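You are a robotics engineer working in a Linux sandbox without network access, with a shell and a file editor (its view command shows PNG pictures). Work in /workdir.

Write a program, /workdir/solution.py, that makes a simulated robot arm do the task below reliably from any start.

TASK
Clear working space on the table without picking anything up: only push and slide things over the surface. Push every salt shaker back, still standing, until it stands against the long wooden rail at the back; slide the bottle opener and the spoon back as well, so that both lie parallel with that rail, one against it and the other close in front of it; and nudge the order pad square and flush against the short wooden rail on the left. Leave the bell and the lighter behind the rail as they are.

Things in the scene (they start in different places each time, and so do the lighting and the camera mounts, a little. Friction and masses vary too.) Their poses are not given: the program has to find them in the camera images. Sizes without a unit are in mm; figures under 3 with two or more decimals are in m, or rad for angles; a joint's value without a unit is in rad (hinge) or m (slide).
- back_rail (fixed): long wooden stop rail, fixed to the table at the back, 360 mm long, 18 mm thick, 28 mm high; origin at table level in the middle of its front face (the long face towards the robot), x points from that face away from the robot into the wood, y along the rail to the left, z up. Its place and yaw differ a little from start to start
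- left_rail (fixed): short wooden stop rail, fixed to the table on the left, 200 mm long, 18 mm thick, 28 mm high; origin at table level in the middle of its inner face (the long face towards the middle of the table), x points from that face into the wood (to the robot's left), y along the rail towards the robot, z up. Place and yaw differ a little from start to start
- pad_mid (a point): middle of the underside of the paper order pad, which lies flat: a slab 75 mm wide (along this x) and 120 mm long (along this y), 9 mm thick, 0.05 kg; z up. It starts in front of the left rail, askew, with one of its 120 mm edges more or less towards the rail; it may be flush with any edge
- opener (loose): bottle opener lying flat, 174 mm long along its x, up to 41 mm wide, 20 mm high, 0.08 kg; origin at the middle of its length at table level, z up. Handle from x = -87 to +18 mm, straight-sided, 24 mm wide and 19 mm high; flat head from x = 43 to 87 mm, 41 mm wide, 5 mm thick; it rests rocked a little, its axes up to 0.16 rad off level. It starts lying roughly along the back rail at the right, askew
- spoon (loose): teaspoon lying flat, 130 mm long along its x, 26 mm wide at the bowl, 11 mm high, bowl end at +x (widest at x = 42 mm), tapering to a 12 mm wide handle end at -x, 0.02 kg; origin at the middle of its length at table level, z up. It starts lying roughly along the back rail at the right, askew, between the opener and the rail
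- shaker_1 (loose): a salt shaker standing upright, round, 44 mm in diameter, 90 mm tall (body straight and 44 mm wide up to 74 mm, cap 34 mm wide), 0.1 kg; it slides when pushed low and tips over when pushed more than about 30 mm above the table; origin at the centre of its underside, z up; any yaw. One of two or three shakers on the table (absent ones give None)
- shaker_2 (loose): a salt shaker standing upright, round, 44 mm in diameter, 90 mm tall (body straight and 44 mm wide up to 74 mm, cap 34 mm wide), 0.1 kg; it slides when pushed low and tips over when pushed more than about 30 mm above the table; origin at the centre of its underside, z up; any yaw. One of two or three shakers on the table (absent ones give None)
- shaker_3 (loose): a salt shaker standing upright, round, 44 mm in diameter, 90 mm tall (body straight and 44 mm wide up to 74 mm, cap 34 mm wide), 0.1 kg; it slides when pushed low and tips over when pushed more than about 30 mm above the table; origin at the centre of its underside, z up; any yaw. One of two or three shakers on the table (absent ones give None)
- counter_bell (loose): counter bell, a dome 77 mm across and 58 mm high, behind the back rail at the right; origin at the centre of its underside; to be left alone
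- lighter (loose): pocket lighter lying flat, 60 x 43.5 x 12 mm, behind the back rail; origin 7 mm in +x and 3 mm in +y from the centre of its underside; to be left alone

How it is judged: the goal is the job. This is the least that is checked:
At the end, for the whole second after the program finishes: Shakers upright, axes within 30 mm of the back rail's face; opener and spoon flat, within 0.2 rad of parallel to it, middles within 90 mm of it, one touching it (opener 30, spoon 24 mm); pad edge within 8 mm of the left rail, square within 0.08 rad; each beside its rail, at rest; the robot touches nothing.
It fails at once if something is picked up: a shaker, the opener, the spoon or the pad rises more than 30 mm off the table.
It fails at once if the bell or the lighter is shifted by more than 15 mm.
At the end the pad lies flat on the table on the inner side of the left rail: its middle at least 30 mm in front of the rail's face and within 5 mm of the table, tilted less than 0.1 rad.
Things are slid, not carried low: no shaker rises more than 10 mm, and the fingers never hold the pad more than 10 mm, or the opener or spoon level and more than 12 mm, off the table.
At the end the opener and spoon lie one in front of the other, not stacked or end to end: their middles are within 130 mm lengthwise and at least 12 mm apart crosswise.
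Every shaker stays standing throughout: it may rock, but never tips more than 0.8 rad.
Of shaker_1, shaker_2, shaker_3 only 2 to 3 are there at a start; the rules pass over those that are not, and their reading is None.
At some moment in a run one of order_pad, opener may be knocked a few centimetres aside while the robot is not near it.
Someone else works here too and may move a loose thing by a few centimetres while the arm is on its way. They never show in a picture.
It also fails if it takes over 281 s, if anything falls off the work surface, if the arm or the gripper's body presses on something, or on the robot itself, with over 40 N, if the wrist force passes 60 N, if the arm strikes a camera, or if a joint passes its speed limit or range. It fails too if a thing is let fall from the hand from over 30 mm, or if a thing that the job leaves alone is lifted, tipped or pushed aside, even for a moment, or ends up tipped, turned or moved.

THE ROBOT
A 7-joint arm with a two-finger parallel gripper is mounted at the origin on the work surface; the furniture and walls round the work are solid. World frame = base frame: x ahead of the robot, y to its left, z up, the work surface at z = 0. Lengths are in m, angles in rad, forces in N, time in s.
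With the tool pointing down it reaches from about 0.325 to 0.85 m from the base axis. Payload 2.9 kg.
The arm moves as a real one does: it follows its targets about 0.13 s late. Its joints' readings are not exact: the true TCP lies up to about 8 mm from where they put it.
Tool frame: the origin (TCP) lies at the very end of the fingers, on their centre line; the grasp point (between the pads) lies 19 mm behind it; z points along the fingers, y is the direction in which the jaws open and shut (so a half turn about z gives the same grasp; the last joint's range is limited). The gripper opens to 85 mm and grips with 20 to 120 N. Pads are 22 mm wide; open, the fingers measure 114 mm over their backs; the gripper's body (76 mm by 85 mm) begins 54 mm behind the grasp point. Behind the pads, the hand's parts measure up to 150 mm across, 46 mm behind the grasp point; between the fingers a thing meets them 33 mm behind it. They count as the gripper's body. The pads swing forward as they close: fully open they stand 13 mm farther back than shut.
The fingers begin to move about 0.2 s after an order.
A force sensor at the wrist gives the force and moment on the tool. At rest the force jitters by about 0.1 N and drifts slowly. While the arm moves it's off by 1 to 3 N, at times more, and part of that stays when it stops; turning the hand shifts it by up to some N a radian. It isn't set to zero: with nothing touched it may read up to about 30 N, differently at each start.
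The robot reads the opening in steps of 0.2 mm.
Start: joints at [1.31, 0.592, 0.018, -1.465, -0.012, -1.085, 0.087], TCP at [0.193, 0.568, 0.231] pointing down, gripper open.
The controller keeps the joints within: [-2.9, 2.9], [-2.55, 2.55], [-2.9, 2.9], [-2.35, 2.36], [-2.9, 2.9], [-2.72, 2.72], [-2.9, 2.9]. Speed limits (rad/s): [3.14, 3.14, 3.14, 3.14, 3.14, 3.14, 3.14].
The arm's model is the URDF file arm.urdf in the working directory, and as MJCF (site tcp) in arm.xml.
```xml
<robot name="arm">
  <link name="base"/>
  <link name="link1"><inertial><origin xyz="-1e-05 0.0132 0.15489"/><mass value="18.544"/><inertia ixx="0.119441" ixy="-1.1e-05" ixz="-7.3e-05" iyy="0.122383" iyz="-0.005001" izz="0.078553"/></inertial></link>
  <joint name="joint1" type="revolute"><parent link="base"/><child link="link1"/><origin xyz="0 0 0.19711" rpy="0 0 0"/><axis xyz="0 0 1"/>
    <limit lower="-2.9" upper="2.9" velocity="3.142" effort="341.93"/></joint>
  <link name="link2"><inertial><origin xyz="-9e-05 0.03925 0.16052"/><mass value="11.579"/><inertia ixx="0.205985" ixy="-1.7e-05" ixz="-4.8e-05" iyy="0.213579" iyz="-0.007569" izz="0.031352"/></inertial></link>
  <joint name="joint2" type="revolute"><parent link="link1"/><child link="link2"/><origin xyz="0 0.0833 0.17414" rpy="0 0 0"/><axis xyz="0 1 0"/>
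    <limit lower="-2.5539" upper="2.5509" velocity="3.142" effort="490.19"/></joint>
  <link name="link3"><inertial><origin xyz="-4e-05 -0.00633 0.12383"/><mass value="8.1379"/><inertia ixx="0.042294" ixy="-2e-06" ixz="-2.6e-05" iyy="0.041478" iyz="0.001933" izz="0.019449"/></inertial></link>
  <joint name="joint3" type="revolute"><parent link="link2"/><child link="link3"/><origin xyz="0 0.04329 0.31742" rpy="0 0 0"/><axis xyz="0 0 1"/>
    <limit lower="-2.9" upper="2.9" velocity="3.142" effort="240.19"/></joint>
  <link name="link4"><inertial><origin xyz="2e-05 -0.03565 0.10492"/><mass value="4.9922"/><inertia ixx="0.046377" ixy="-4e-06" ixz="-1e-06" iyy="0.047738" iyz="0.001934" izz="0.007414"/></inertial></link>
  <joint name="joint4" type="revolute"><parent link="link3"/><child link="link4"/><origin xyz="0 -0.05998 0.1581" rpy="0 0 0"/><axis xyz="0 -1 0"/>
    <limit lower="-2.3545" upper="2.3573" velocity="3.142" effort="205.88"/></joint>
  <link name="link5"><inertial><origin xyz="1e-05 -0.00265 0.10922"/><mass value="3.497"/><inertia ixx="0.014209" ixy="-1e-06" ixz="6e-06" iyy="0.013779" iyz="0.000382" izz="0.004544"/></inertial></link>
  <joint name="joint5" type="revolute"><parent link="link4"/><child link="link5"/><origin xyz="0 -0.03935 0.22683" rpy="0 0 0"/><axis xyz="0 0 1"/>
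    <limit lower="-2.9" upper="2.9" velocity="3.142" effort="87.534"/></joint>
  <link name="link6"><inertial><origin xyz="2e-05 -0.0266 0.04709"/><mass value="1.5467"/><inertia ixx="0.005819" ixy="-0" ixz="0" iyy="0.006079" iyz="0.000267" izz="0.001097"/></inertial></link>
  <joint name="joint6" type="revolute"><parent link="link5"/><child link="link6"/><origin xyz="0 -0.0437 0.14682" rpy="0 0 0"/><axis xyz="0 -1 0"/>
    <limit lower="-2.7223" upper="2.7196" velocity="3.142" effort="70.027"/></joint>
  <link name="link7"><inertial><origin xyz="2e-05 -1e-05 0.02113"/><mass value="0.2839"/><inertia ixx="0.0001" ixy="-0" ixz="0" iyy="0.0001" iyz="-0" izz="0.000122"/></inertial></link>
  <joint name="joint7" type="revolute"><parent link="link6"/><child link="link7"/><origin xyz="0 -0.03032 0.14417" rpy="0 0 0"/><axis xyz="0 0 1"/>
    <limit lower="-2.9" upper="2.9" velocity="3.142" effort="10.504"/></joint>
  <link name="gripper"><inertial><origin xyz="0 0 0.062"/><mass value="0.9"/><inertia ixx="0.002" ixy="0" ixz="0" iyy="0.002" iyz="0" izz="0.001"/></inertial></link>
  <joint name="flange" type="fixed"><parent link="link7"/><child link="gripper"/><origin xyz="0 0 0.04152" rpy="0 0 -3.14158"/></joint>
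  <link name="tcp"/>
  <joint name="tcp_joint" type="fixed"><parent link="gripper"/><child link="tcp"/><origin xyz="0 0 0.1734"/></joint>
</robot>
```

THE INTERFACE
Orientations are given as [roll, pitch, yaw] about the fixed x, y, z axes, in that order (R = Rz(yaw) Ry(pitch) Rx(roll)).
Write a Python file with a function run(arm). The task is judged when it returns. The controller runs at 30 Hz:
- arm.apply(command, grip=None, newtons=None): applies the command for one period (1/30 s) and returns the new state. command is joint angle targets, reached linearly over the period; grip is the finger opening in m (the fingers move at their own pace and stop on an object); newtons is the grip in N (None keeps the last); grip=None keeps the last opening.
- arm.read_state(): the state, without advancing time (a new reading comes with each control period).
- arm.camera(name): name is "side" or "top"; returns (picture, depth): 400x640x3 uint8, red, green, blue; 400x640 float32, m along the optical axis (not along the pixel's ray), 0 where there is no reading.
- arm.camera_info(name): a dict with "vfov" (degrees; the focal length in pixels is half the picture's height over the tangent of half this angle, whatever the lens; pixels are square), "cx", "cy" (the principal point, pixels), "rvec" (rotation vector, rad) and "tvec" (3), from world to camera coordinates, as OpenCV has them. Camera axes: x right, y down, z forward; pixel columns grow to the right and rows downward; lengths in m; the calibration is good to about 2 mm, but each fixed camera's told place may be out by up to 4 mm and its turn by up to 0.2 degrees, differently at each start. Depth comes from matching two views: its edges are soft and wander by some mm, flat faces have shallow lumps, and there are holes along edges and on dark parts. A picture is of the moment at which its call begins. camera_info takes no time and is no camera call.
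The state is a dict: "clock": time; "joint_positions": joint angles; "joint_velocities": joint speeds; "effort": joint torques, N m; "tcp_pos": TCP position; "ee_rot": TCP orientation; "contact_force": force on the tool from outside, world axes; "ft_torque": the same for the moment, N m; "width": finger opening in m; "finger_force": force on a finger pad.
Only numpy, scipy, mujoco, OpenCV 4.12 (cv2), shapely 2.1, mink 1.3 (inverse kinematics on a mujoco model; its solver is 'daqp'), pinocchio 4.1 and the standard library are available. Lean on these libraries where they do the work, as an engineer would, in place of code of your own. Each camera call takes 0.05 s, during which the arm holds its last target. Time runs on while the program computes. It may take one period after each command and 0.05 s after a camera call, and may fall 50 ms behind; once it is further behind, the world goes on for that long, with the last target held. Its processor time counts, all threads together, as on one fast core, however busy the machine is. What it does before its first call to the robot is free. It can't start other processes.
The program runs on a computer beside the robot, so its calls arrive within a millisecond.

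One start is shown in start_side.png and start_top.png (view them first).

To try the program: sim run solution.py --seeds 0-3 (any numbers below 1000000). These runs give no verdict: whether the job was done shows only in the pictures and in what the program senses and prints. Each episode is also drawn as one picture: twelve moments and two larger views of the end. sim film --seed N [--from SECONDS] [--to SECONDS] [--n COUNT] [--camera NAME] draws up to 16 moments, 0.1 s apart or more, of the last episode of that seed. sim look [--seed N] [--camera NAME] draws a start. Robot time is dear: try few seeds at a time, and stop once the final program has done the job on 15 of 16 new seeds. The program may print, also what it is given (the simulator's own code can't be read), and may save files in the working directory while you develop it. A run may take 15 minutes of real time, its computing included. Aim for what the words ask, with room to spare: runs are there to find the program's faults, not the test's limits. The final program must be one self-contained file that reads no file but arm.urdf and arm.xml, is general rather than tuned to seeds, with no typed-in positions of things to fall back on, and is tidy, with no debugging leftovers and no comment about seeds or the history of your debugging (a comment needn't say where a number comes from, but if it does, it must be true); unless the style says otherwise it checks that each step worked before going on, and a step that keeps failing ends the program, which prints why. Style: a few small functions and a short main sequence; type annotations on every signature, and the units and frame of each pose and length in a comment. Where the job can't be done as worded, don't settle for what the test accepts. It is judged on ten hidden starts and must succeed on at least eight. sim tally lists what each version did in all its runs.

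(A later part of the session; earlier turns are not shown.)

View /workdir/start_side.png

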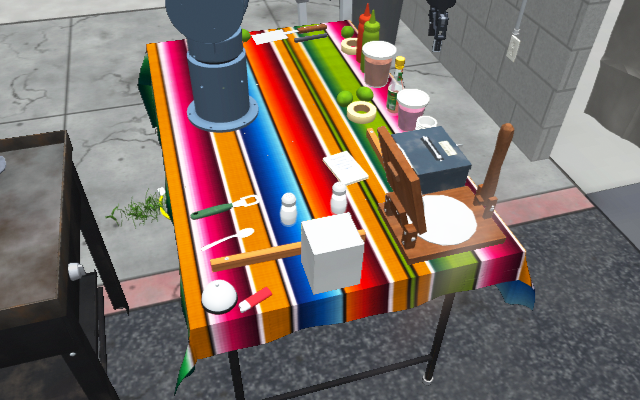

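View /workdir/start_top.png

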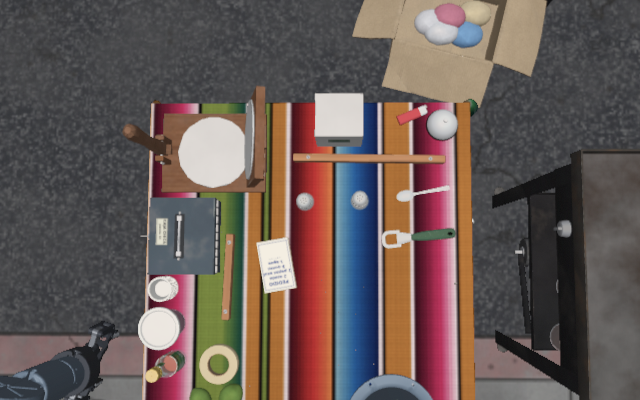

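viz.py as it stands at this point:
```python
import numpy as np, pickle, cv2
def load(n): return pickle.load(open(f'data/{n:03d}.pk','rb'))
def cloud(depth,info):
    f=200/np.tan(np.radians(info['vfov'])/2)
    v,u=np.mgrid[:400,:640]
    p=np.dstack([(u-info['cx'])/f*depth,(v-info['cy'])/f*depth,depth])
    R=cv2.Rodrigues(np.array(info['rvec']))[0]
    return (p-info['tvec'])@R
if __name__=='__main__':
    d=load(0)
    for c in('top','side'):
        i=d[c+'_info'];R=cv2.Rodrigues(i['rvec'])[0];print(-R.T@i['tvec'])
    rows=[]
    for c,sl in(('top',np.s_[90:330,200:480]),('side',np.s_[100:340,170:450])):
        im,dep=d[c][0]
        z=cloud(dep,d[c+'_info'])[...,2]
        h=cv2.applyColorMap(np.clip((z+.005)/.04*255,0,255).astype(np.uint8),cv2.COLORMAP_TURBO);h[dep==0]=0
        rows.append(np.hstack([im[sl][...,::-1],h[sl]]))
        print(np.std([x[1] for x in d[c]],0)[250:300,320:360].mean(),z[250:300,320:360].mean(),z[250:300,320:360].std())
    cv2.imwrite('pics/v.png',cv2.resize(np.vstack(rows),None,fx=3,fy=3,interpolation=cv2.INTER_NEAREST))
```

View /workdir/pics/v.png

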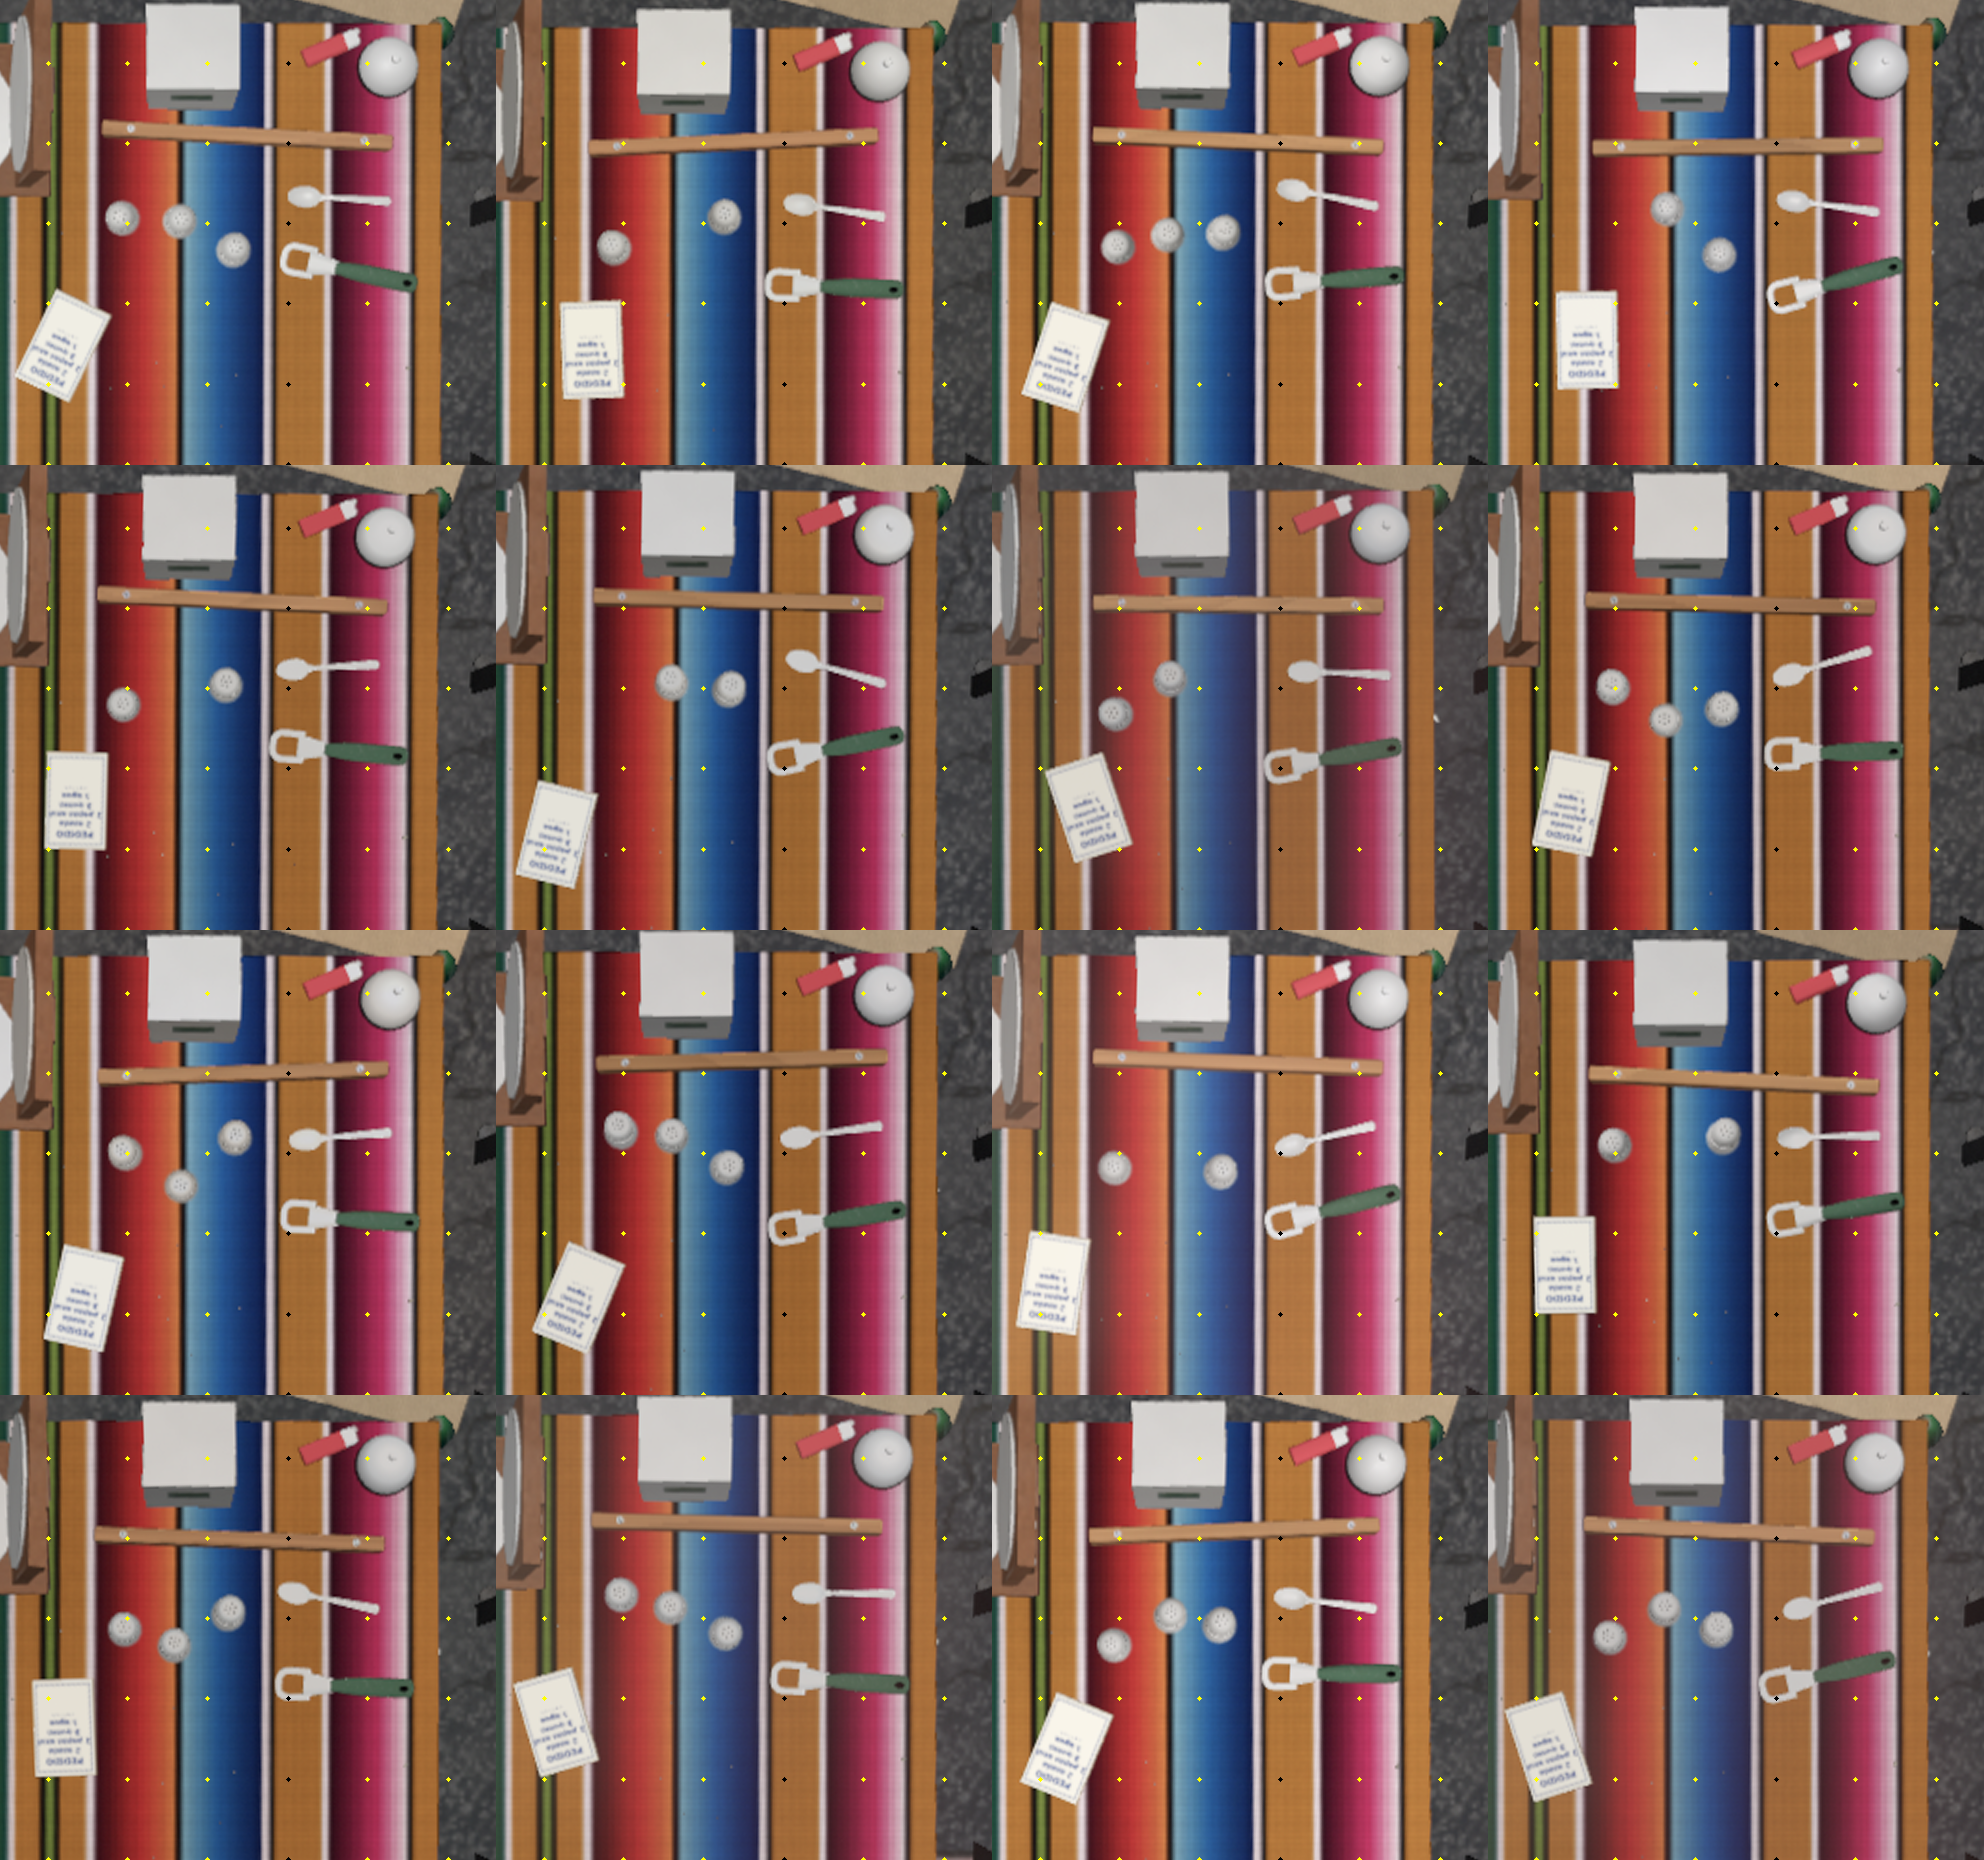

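```bash
cd /workdir; cat > v3.py <<'E'
from viz import *
def rect(d,c,X,Y,z):
    i=d[c+'_info'];f=200/np.tan(np.radians(i['vfov'])/2);R=cv2.Rodrigues(i['rvec'])[0]
    p=np.dstack([X,Y,X*0+z])@R.T+i['tvec']
    im=np.mean([a[0] for a in d[c]],0).astype('u1')[...,::-1].copy()
    return cv2.remap(im,(p[...,0]/p[...,2]*f+i['cx']).astype('f4'),(p[...,1]/p[...,2]*f+i['cy']).astype('f4'),cv2.INTER_CUBIC)
d=load(1)
X,Y=np.meshgrid(np.arange(.63,.38,-.0004),np.arange(.26,-.17,-.0004),indexing='ij')
a=rect(d,'top',X,Y,.008);b=rect(d,'side',X,Y,.008)
for im in a,b:
  for x in np.arange(.38,.63,.02):
    for y in np.arange(-.16,.26,.02): cv2.circle(im,(round((.26-y)/.0004),round((.63-x)/.0004)),1,(0,255,255),-1)
cv2.imwrite('pics/v.png',np.vstack([a,b]))
P=cloud(d['top'][0][1],d['top_info'])[d['top'][0][1]>0]
print('    ',' '.join('%4d'%(y*1000) for y in np.arange(.64,-.6,-.04)))
for x in np.arange(.8,.04,-.04):
    print('%4d'%(x*1000),' '.join('%4d'%(1000*np.percentile(np.r_[P[(abs(P[:,0]-x)<.02)&(abs(P[:,1]-y)<.02),2],-.099],97)) for y in np.arange(.64,-.6,-.04)))
for n in range(16):
    d=load(n);print([np.round(a[0][150:330,220:460].mean(),1) for a in d['top']],np.std([a[0][150:330,220:460].astype(float) for a in d['top']],0).mean().round(2),np.round(-cv2.Rodrigues(d['top_info']['rvec'])[0].T@d['top_info']['tvec'],3))
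E
python v3.py
```

View /workdir/pics/v.png

```text
      640  600  559  519  479  439  399  359  319  279  239  199  159  119   79   39    0  -40  -80 -120 -160 -200 -240 -280 -320 -360 -400 -440 -480 -520 -560
 800 -101  -99  -99  -99  -99  -99 -108  -99  -99  -99  -99  -99  -99  -99  -99  -99  -99  -99  -99  -99  -99 -100  -99  -99  -99 -319 -734 -738 -740 -738 -738
 760 -104   -8   -4   -3   -5   -6   -2   -2   -9    0   -7    2   88   96   76   -7   -1   -4   -7   -7   -5  -10 -102  -99  -99 -541 -735 -731 -734 -732 -736
 720 -102   -7   16   22   23   23   24   33  207  256    0   42  129  132  129    0    5   11   28   38   24   -3  -99  -99  -99 -497 -733 -733 -735 -729 -734
 679   16   79   23   24   29   28   28   47  232  259    1   35  129  130  129    2    3    6   31   44   28   -4  -99 -120 -157 -359 -738 -741 -737 -741 -340
 639  -99  135  275  276   30   29   30   71  237  258    0   21  128  129  128    0    0    2    0   15    0   -5 -107 -105  -99 -304 -743   13   12   11    8
 599 -102    0  242  271   29   28   29   62  243  261   26   27   23   25   26   26   24   24   25   20    0   -4  -99  -99  -99 -265 -738   24   -1   -3   -1
 559 -102   -2   22   25   29   30   31   57  234  259    0    0    2    0    2    0    1    0    0    0    0   -4  -99  -99 -113 -193 -734   23   -2   -3   -2
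 519  -99    6   68   73   73   72   69   26  197  256    1    0    1    3   86   29    3    4    4    2    0   -1  -99  -99  -99 -321 -737   25   -2   -3   -3
 479 -101    4   74   75   80   77   74    0    0    2   79   86    0    0   77    3    0    0    0    0   -1   -3  -99  -99  -99 -427 -729   24   -3   -3   -3
 439  -99   -5   77   79   81   78   74    1    3    1   45   77    1    1    1    5    9   13   14    8    2   -7  -99  -99  -99 -498 -730   24   -3   -1   -3
 399  -99    6   75   78   79   77   72   13    3    9    9    8    1    0    0    1    4    8   13    8    5    0 -113 -131 -131 -499 -733   26   -3   -3   -2
 359  -99  -34   74   77   77   76   73   17    1   10    9    7    0    1   -1    0    2    0    0    1    1   -2  -99  -99  -99 -416 -736   27   -2   -3   -2
 319 -101    6   68   66   57   64   37    4    2    9   10    6    1    2    0    0    0    0   -1    0    0   -2  -99  -99  -99 -513 -736   25   -1   -1   -4
 279 -113    0   66   76    2    1   27    5    1    8    8    5    0    1    0    0    0    1    0    0    0   -6  -99  -99  -99 -610 -733   28   -1   -2   -3
 239 -104  300  373  104  102    1   28    8    2    1    1    1    1    0    1    1    0    0    0    0    0   -4  -99  -99  -99 -652 -738   25   -3   -2   -2
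 199  377  536  562  402  100    0    0    1    1    0    1    1    1    2    1    1    2    1    0    0    0   -4  -99  -99  -99 -697 -740   26   -1   -1    0
 159  -99  150  462  386  125   22   24   21    2   -1    2    1    1    0    2    1    1    1    0    0    1   -7  -99  -99 -123 -628 -740   24   -3   -2   -3
 119  156  296  298  181  150   23   21   23    1    0    0    1    1    1    0    0    4    2    1    0    0   -9  -99  -99  -99 -376 -739   26   -2   -3   -2
  79  -99    1   18   25   13   33   39   40    0    2    1    1    2    0    7  123  138  110    3   -1    0   -3 -102 -117  -99 -314 -742   24   -2   -3   -1
[np.float64(112.1), np.float64(112.1), np.float64(112.1), np.float64(112.1)] 0.3 [0.402 0.146 1.345]
[np.float64(108.4), np.float64(108.4), np.float64(108.4), np.float64(108.4)] 0.32 [0.404 0.134 1.342]
[np.float64(112.0), np.float64(112.0), np.float64(112.0), np.float64(112.0)] 0.31 [0.388 0.128 1.368]
[np.float64(111.6), np.float64(111.6), np.float64(111.6), np.float64(111.6)] 0.31 [0.404 0.127 1.364]
[np.float64(102.2), np.float64(102.2), np.float64(102.2), np.float64(102.2)] 0.34 [0.405 0.134 1.339]
[np.float64(102.0), np.float64(102.0), np.float64(102.0), np.float64(102.0)] 0.34 [0.378 0.134 1.37 ]
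[np.float64(104.5), np.float64(104.5), np.float64(104.5), np.float64(104.5)] 0.31 [0.387 0.115 1.366]
[np.float64(102.7), np.float64(102.7), np.float64(102.7), np.float64(102.7)] 0.35 [0.405 0.146 1.337]
[np.float64(106.9), np.float64(106.9), np.float64(106.9), np.float64(106.9)] 0.33 [0.378 0.141 1.359]
[np.float64(101.2), np.float64(101.2), np.float64(101.2), np.float64(101.2)] 0.34 [0.374 0.128 1.367]
[np.float64(121.6), np.float64(121.6), np.float64(121.6), np.float64(121.6)] 0.28 [0.392 0.131 1.372]
[np.float64(106.0), np.float64(106.0), np.float64(106.0), np.float64(106.0)] 0.31 [0.381 0.132 1.339]
[np.float64(100.7), np.float64(100.7), np.float64(100.7), np.float64(100.7)] 0.33 [0.386 0.125 1.37 ]
[np.float64(109.9), np.float64(109.9), np.float64(109.9), np.float64(109.9)] 0.3 [0.404 0.118 1.347]
[np.float64(115.9), np.float64(115.9), np.float64(115.9), np.float64(115.9)] 0.3 [0.379 0.127 1.339]
[np.float64(110.3), np.float64(110.3), np.float64(110.3), np.float64(110.3)] 0.29 [0.382 0.117 1.337]
```

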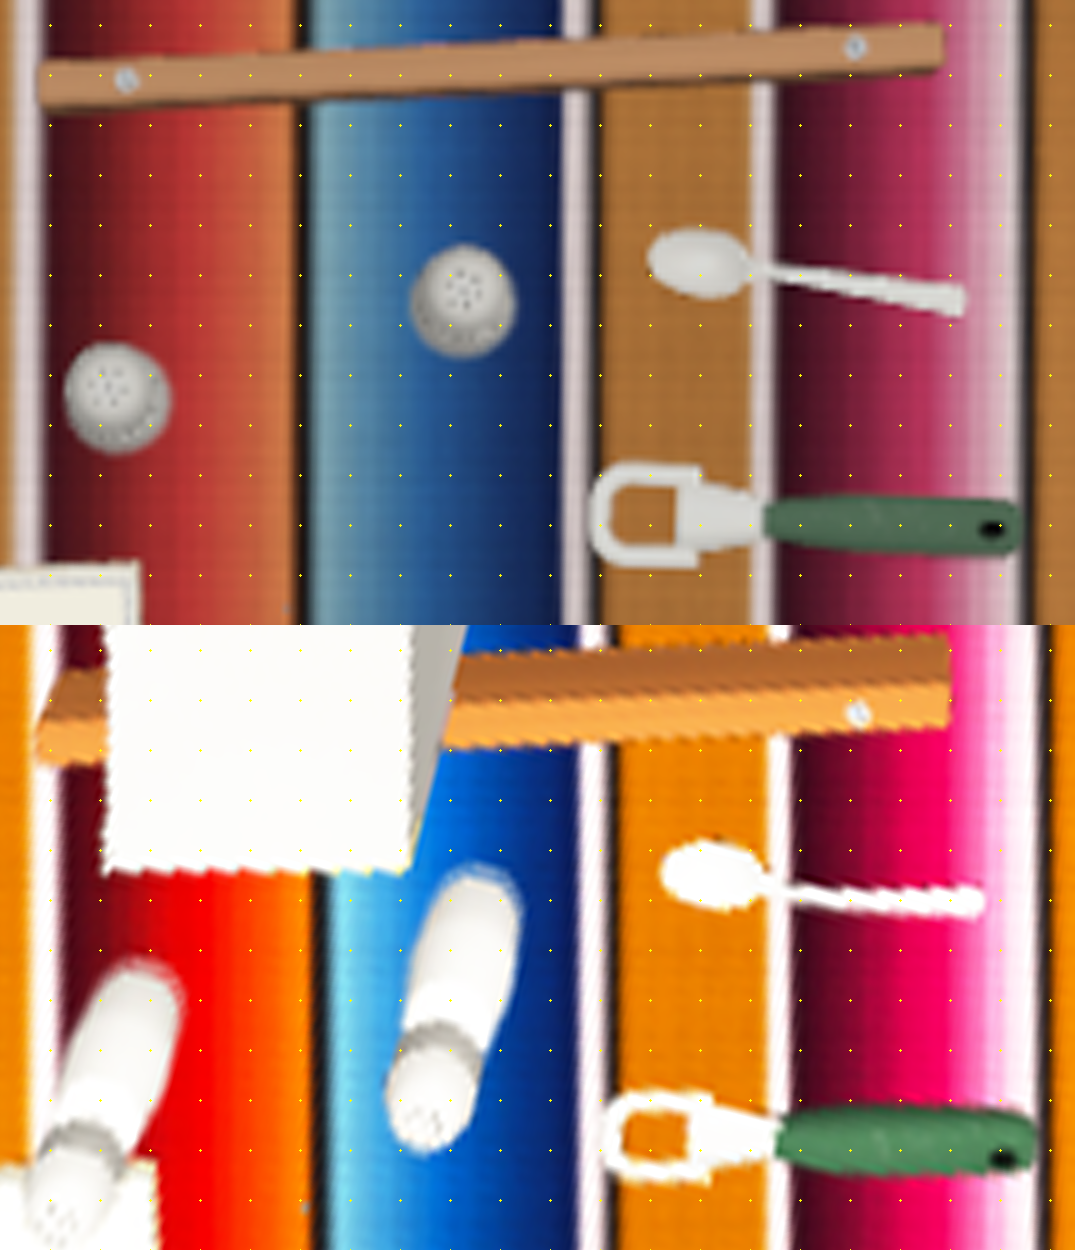

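```bash
cd /workdir; cat > part1.py <<'E'
"""Clears the table by pushing: shakers, spoon and opener to the back rail, pad to the left rail.

Units are m, rad, N and s throughout. "World" is the robot's base frame as the top camera
gives it, with the table at z = 0. A pose is (x, y, yaw) on the table, in world unless said otherwise.
"""
from dataclasses import dataclass
from itertools import product
from typing import Any, Iterator, NamedTuple

import cv2
import mink
import mujoco
import numpy as np
import shapely
from scipy import ndimage, optimize
from scipy.spatial import cKDTree
from scipy.spatial.transform import Rotation
from shapely import Point, Polygon, affinity, box

Array = np.ndarray


class Failure(Exception):
    """A step that cannot be done; the text says why."""


# ---------------------------------------------------------------- shapes

class Part(NamedTuple):
    outline: Polygon  # m, in the thing's own frame
    cue: str          # the cue image in which the part stands out
    level: float      # m above the table at which the camera sees this outline


class Shape(NamedTuple):
    parts: tuple[Part, ...]
    height: float     # m


def mirrored(*half: tuple[float, float]) -> Polygon:
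    """Outline (m) that is symmetric about x, from (x, half width) pairs in mm."""
    return Polygon(np.array([*half, *[(x, -y) for x, y in reversed(half)]]) / 1000)


RAIL_HEIGHT, RAIL_THICKNESS, BACK_LENGTH, LEFT_LENGTH = 0.028, 0.018, 0.360, 0.200  # m
SHAKER_RADIUS, PAD_WIDTH, PAD_LENGTH = 0.022, 0.075, 0.120                          # m
SHAPES = {
    "shaker": Shape((Part(Point(0, 0).buffer(SHAKER_RADIUS), "grey", 0.040),), 0.090),
    "pad": Shape((Part(box(-PAD_WIDTH / 2, -PAD_LENGTH / 2, PAD_WIDTH / 2, PAD_LENGTH / 2), "white", 0.009),), 0.009),
    "spoon": Shape((Part(mirrored((-65, 6), (20, 2.5), (26, 8), (33, 12), (42, 13), (52, 12), (60, 8), (65, 2)),
                         "white", 0.007),), 0.011),
    "opener": Shape((Part(mirrored((-87, 9), (-80, 12), (-5, 12), (16, 9)), "green", 0.010),
                     Part(mirrored((18, 9), (43, 13), (43.5, 20.5), (72, 20.5), (83, 14), (87, 6))
                          - mirrored((52, 12), (73, 12), (79, 7)), "white", 0.010)), 0.020),
}


def place(pose: Array, points: Array) -> Array:
    """Points (..., 2) given in the frame of `pose`, expressed in the frame that `pose` is given in."""
    c, s = np.cos(pose[2]), np.sin(pose[2])
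    return np.asarray(points) @ np.array([[c, s], [-s, c]]) + pose[:2]


def compose(frame: Array, pose: Array) -> Array:
    """`pose` given in `frame`, expressed in world."""
    return np.array([*place(frame, pose[:2]), frame[2] + pose[2]])


def relative(frame: Array, pose: Array) -> Array:
    """World `pose` expressed in `frame`, with its yaw in [-pi, pi)."""
    xy = place(np.array([0, 0, -frame[2]]), pose[:2] - frame[:2])
    return np.array([*xy, (pose[2] - frame[2] + np.pi) % (2 * np.pi) - np.pi])


def footprint(shape: Shape, pose: Array) -> Polygon:
    """The outline of a shape at `pose`, in the frame that `pose` is given in."""
    return shapely.transform(shapely.union_all([p.outline for p in shape.parts]), lambda xy: place(pose, xy))


def rim(outline: Polygon, spacing: float) -> Array:
    """Evenly spread points (n, 2) on an outline's boundary, about `spacing` m apart."""
    edge = outline.boundary
    return shapely.get_coordinates(shapely.line_interpolate_point(edge, np.arange(0, edge.length, spacing)))


def rail_shape(length: float, cue: str) -> Shape:
    """A rail `length` m long in its own frame: origin on its face, x into the wood."""
    return Shape((Part(box(0, -length / 2, RAIL_THICKNESS, length / 2), cue, RAIL_HEIGHT),), RAIL_HEIGHT)


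# ---------------------------------------------------------------- seeing

CELL = 0.003  # m, cell size of the search grid
GRID = np.stack(np.meshgrid(np.arange(0.14, 0.76, CELL), np.arange(-0.26, 0.50, CELL), indexing="ij"), -1)  # world x, y


class View:
    """One camera picture, with the world point of each pixel."""

    def __init__(self, arm: Any, name: str) -> None:
        picture, self.depth = arm.camera(name)
        info = arm.camera_info(name)
        self.rgb = picture.astype(np.float32)
        self.focal = len(picture) / 2 / np.tan(np.radians(info["vfov"]) / 2)  # pixels
        self.centre = np.array([info["cx"], info["cy"]])                      # pixels
        self.rotation, self.shift = Rotation.from_rotvec(info["rvec"]).as_matrix(), np.array(info["tvec"])

    def pixels(self, xy: Array, z: float) -> Array:
        """Pixel (column, row) of world points `xy` at height `z`."""
        p = xy @ self.rotation[:, :2].T + z * self.rotation[:, 2] + self.shift
        return p[..., :2] / p[..., 2:] * self.focal + self.centre

    def sample(self, image: Array, xy: Array, z: float) -> Array:
        """Values of a one-channel image at world points `xy` at height `z`."""
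        return ndimage.map_coordinates(image, np.moveaxis(self.pixels(xy, z)[..., ::-1], -1, 0), order=1)

    def cloud(self) -> Array:
        """World point of each pixel, with the table's top levelled to z = 0; NaN where there is no depth."""
        rays = (np.indices(self.depth.shape)[::-1].transpose(1, 2, 0) - self.centre) / self.focal
        depth = cv2.medianBlur(self.depth, 3)
        depth = np.where(depth > 0, depth, np.nan)[..., None]
        points = (np.dstack([rays * depth, depth]) - self.shift) @ self.rotation
        points[..., 2] -= np.median(points[np.abs(points[..., 2]) < 0.015, 2])
        return points


def cue_images(view: View) -> dict[str, Array]:
    """Images from 0 to 1 in which one sort of surface stands out."""
    r, g, b = view.rgb.transpose(2, 0, 1)
    low, high = np.minimum(np.minimum(r, g), b), np.maximum(np.maximum(r, g), b)
    height = np.nan_to_num(view.cloud()[..., 2])
    cues = {"white": (2 * low - high - 20) / 150,
            "grey": np.minimum(1.3 - (high - low) / 60, (low - 40) / 50),
            "green": (g - np.maximum(r, b) + 25) / 45,
            "rail high": 1.5 - np.abs(height - RAIL_HEIGHT) / 0.012,
            "shaker high": np.minimum(height - 0.035, 0.125 - height) / 0.020}
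    return {name: np.clip(cue, 0, 1).astype(np.float32) for name, cue in cues.items()}


def search(view: View, cues: dict[str, Array], shape: Shape, yaws: Array, allowed: Array) -> tuple[Array, float]:
    """Best pose of a shape over the `allowed` cells of GRID, and its contrast (0 to 1) with its surroundings."""
    whole = footprint(shape, np.zeros(3))
    reach = int(np.abs(whole.bounds).max() / CELL * 1.2) + 4
    offsets = (np.indices((2 * reach + 1,) * 2).transpose(1, 2, 0) - reach) * CELL
    maps = [view.sample(cues[part.cue], GRID, part.level) for part in shape.parts]
    rings = [part.outline.buffer(0.009) - whole.buffer(0.002) for part in shape.parts]
    best, best_score = np.zeros(3), -np.inf
    for yaw in yaws:
        local = place(np.array([0, 0, -yaw]), offsets)
        score = 0.0
        for part, ring, cue in zip(shape.parts, rings, maps):
            inside, around = (shapely.contains_xy(area, local[..., 0], local[..., 1]) for area in (part.outline, ring))
            score = score + cv2.filter2D(cue, -1, inside / inside.sum() - around / around.sum()) / len(maps)
        cell = np.unravel_index(np.argmax(np.where(allowed, score, -1)), allowed.shape)
        if score[cell] > best_score:
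            best, best_score = np.array([*GRID[cell], yaw]), float(score[cell])
    return best, best_score


def refine(view: View, cues: dict[str, Array], shape: Shape, pose: Array) -> Array:
    """The pose near `pose` at which the cues drop most steeply across the shape's outline."""
    probes = []
    for part, gap in product(shape.parts, (0.001, 0.002)):
        probes += [(part, rim(part.outline.buffer(-sign * gap), 0.002), sign) for sign in (1, -1)]
    scale = np.array([0.003, 0.003, 0.03])  # m, m, rad: first step of the search

    def cost(step: Array) -> float:
        return -sum(sign * view.sample(cues[part.cue], place(pose + step * scale, xy), part.level).mean()
                    for part, xy, sign in probes)

    options = {"initial_simplex": np.vstack([np.zeros(3), np.eye(3)]), "xatol": 0.03}
    return pose + scale * optimize.minimize(cost, np.zeros(3), method="Nelder-Mead", options=options).x


def find_rail(view: View, cues: dict[str, Array], length: float, yaw: float) -> Array:
    """Pose of the rail whose x axis points roughly along `yaw`: found by its height, then fitted by its colour."""
    pose, score = search(view, cues, rail_shape(length, "rail high"), yaw + np.arange(-0.2, 0.21, 0.02),
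                         np.ones(GRID.shape[:2], bool))
    if score < 0.4:
        raise Failure(f"cannot see the {length * 1000:.0f} mm rail")
    spine = place(pose, np.linspace([RAIL_THICKNESS / 2, -0.4 * length], [RAIL_THICKNESS / 2, 0.4 * length], 60))
    wood = [np.median(view.sample(channel, spine, RAIL_HEIGHT)) for channel in view.rgb.transpose(2, 0, 1)]
    likeness = np.clip(1.2 - np.linalg.norm(view.rgb - wood, axis=2) / 80, 0, 1)
    return refine(view, {"wood": likeness}, rail_shape(length, "wood"), pose)


class Thing(NamedTuple):
    kind: str    # key of SHAPES
    pose: Array  # world
    rail: Array  # world pose of the rail that it belongs at


def find_things(view: View, back: Array, left: Array) -> list[Thing]:
    """All loose things on the robot's side of the two rails (world poses `back` and `left`)."""
    cues = cue_images(view)
    area = (shapely.transform(box(-0.40, -0.30, -0.005, 0.40), lambda xy: place(back, xy))
            & shapely.transform(box(-0.70, -0.40, -0.025, 0.20), lambda xy: place(left, xy)))
    free = shapely.contains_xy(area, GRID[..., 0], GRID[..., 1])
    things = []

    def add(kind: str, pose: Array, rail: Array) -> None:
        things.append(Thing(kind, refine(view, cues, SHAPES[kind], pose), rail))
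        taken = footprint(SHAPES[kind], things[-1].pose).buffer(0.01 if kind == "shaker" else 0.003)
        free[shapely.contains_xy(taken, GRID[..., 0], GRID[..., 1])] = False

    top = Shape((Part(Point(0, 0).buffer(SHAKER_RADIUS), "shaker high", 0.075),), 0.090)
    while len(things) < 3:
        pose, score = search(view, cues, top, np.zeros(1), free)
        if score < 0.45:
            break
        add("shaker", pose, back)
    if len(things) < 2:
        raise Failure("cannot see two standing shakers")
    askew = np.arange(-0.9, 0.91, 0.06)
    lengthwise = back[2] + np.concatenate([askew + np.pi / 2, askew - np.pi / 2])
    for kind, yaws, rail in (("pad", left[2] + np.arange(-1.56, 1.57, 0.06), left),
                             ("opener", lengthwise, back), ("spoon", lengthwise, back)):
        pose, score = search(view, cues, SHAPES[kind], yaws, free)
        print('   ', kind, round(score,2)) #DEBUG
        if score < 0.25:
            raise Failure(f"cannot see the {kind}")
        add(kind, pose, rail)
    return things
E
cat > t1.py <<'E'
from part1 import *
import pickle,time
class A:
    def __init__(s,d): s.d=d
    def camera(s,n): return s.d[n][0]
    def camera_info(s,n): return s.d[n+'_info']
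def draw(v,items,sc=3):
    im=cv2.resize(v.rgb.astype('u1')[...,::-1],None,fx=sc,fy=sc,interpolation=cv2.INTER_CUBIC)
    for sh,p in items:
        for part in sh.parts:
            for u in v.pixels(place(p,rim(part.outline,.005)),part.level): cv2.circle(im,tuple(np.round((u+.5)*sc-.5).astype(int).tolist()),1,(0,255,0),-1)
    c=v.pixels(np.array([.44,.12]),0).astype(int)
    return im[(c[1]-95)*sc:(c[1]+95)*sc,(c[0]-135)*sc:(c[0]+135)*sc]
if __name__=='__main__':
  T=[]
  for n in range(16):
    v=View(A(pickle.load(open(f'data/{n:03d}.pk','rb'))),'top');t=time.process_time()
    c=cue_images(v);b=find_rail(v,c,.36,0);l=find_rail(v,c,.2,np.pi/2);t1=time.process_time()
    th=find_things(v,b,l)
    print(n,b.round(3),l.round(3),round(t1-t,2),round(time.process_time()-t1,2),[(x.kind[:2],relative(x.rail,x.pose).round(3).tolist()) for x in th])
    T.append(draw(v,[(rail_shape(.36,''),b),(rail_shape(.2,''),l)]+[(SHAPES[x.kind],x.pose) for x in th]))
  T=[T[i] for i in (0,6,10,13,15,9)]
  cv2.imwrite('pics/v.png',np.vstack([np.hstack(T[k:k+2]) for k in range(0,6,2)]))
E
python t1.py | tr '\n' ' ' | sed 's/\])\]/])]\n/g' | tr -s ' '
```

View /workdir/pics/v.png

```text
 pad 0.82 opener 0.8 spoon 0.84 0 [ 0.6 0.052 -0.05 ] [0.353 0.379 1.595] 0.36 1.11 [('sh', [-0.134, 0.012, 0.09]), ('sh', [-0.102, 0.15, 0.041]), ('sh', [-0.103, 0.078, 0.029]), ('pa', [-0.097, 0.007, -0.471]), ('op', [-0.151, -0.135, 1.418]), ('sp', [-0.062, -0.118, 1.571])]
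 pad 0.92 opener 0.77 spoon 0.79 1 [0.593 0.065 0.045] [0.333 0.378 1.563] 0.33 1.1 [('sh', [-0.116, 0.152, -0.068]), ('sh', [-0.085, 0.015, 0.017]), ('pa', [-0.137, -0.011, 0.042]), ('op', [-0.176, -0.12, 1.488]), ('sp', [-0.079, -0.124, 1.381])]
 pad 0.87 opener 0.79 spoon 0.83 2 [ 0.594 0.054 -0.04 ] [0.347 0.378 1.526] 0.33 1.1 [('sh', [-0.129, 0.144, -0.012]), ('sh', [-0.107, 0.014, 0.028]), ('sh', [-0.112, 0.08, 0.079]), ('pa', [-0.109, 0.008, -0.275]), ('op', [-0.158, -0.128, 1.684]), ('sp', [-0.054, -0.115, 1.42])]
 pad 0.89 opener 0.79 spoon 0.86 3 [0.587 0.048 0.011] [0.327 0.37 1.537] 0.33 1.12 [('sh', [-0.126, 0.025, 0.0]), ('sh', [-0.069, 0.087, -0.014]), ('pa', [-0.132, -0.032, 0.055]), ('op', [-0.161, -0.12, 1.827]), ('sp', [-0.064, -0.112, 1.433])]
 pad 0.9 opener 0.75 spoon 0.83 4 [ 0.6 0.063 -0.045] [0.342 0.376 1.536] 0.34 1.12 [('sh', [-0.098, 0.012, 0.034]), ('sh', [-0.127, 0.137, 0.066]), ('pa', [-0.11, -0.023, 0.004]), ('op', [-0.171, -0.134, 1.53]), ('sp', [-0.067, -0.115, 1.677])]
 pad 0.8 opener 0.74 spoon 0.84 5 [ 0.6 0.059 -0.027] [0.327 0.373 1.522] 0.33 1.05 [('sh', [-0.103, 0.008, 0.068]), ('sh', [-0.097, 0.077, 0.065]), ('pa', [-0.088, 0.005, -0.193]), ('op', [-0.17, -0.128, 1.798]), ('sp', [-0.072, -0.126, 1.33])]
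 pad 0.89 opener 0.69 spoon 0.77 6 [ 0.595 0.052 -0.009] [0.354 0.374 1.557] 0.25 0.83 [('sh', [-0.086, 0.082, 0.044]), ('sh', [-0.129, 0.151, 0.004]), ('pa', [-0.134, -0.0, 0.331]), ('op', [-0.18, -0.12, 1.751]), ('sp', [-0.073, -0.127, 1.541])]
 pad 0.9 opener 0.8 spoon 0.84 7 [ 0.596 0.06 -0.023] [0.333 0.376 1.609] 0.25 0.83 [('sh', [-0.138, 0.073, 0.051]), ('sh', [-0.122, 0.007, 0.04]), ('sh', [-0.099, 0.142, 0.016]), ('pa', [-0.12, -0.02, -0.235]), ('op', [-0.172, -0.135, 1.623]), ('sp', [-0.063, -0.118, 1.89])]
 pad 0.9 opener 0.79 spoon 0.8 8 [0.591 0.058 0.029] [0.35 0.371 1.56 ] 0.25 0.85 [('sh', [-0.072, 0.012, -0.008]), ('sh', [-0.13, 0.078, -0.004]), ('sh', [-0.087, 0.148, -0.073]), ('pa', [-0.115, 0.028, -0.205]), ('op', [-0.176, -0.13, 1.484]), ('sp', [-0.072, -0.121, 1.626])]
 pad 0.89 opener 0.73 spoon 0.85 9 [0.606 0.053 0.026] [0.35 0.38 1.616] 0.36 1.19 [('sh', [-0.076, 0.152, -0.045]), ('sh', [-0.125, 0.023, -0.033]), ('sh', [-0.084, 0.087, 0.015]), ('pa', [-0.12, 0.035, -0.438]), ('op', [-0.191, -0.114, 1.707]), ('sp', [-0.082, -0.11, 1.683])]
 pad 0.77 opener 0.74 spoon 0.84 10 [ 0.604 0.054 -0.036] [0.341 0.372 1.603] 0.3 1.02 [('sh', [-0.128, 0.017, 0.038]), ('sh', [-0.129, 0.149, 0.043]), ('pa', [-0.087, 0.004, -0.184]), ('op', [-0.167, -0.125, 1.857]), ('sp', [-0.078, -0.112, 1.848])]
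 pad 0.92 opener 0.78 spoon 0.78 11 [ 0.582 0.053 -0.046] [0.325 0.378 1.533] 0.3 1.02 [('sh', [-0.063, 0.011, 0.045]), ('sh', [-0.081, 0.145, 0.05]), ('pa', [-0.111, -0.041, 0.055]), ('op', [-0.147, -0.134, 1.779]), ('sp', [-0.054, -0.121, 1.646])]
 pad 0.91 opener 0.81 spoon 0.81 12 [ 0.589 0.064 -0.034] [0.336 0.374 1.531] 0.3 1.04 [('sh', [-0.085, 0.009, 0.026]), ('sh', [-0.126, 0.072, 0.088]), ('sh', [-0.108, 0.136, 0.034]), ('pa', [-0.092, -0.032, 0.074]), ('op', [-0.168, -0.139, 1.566]), ('sp', [-0.06, -0.116, 1.411])]
 pad 0.8 opener 0.77 spoon 0.79 13 [ 0.609 0.062 -0.02 ] [0.334 0.38 1.523] 0.29 0.84 [('sh', [-0.128, 0.01, 0.075]), ('sh', [-0.098, 0.076, 0.041]), ('sh', [-0.084, 0.139, 0.029]), ('pa', [-0.092, -0.042, 0.331]), ('op', [-0.183, -0.135, 1.533]), ('sp', [-0.073, -0.137, 1.589])]
 pad 0.88 opener 0.76 spoon 0.84 14 [0.6 0.057 0.038] [0.341 0.378 1.595] 0.28 0.88 [('sh', [-0.128, 0.154, -0.028]), ('sh', [-0.095, 0.082, 0.007]), ('sh', [-0.108, 0.023, -0.021]), ('pa', [-0.111, 0.005, -0.418]), ('op', [-0.172, -0.115, 1.531]), ('sp', [-0.082, -0.11, 1.41])]
 pad 0.8 opener 0.71 spoon 0.77 15 [ 0.599 0.061 -0.044] [0.342 0.372 1.556] 0.25 0.84 [('sh', [-0.131, 0.14, 0.091]), ('sh', [-0.093, 0.073, 0.067]), ('sh', [-0.115, 0.009, 0.057]), ('pa', [-0.086, 0.001, 0.323]), ('op', [-0.162, -0.132, 1.841]), ('sp', [-0.068, -0.135, 1.881])]
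```

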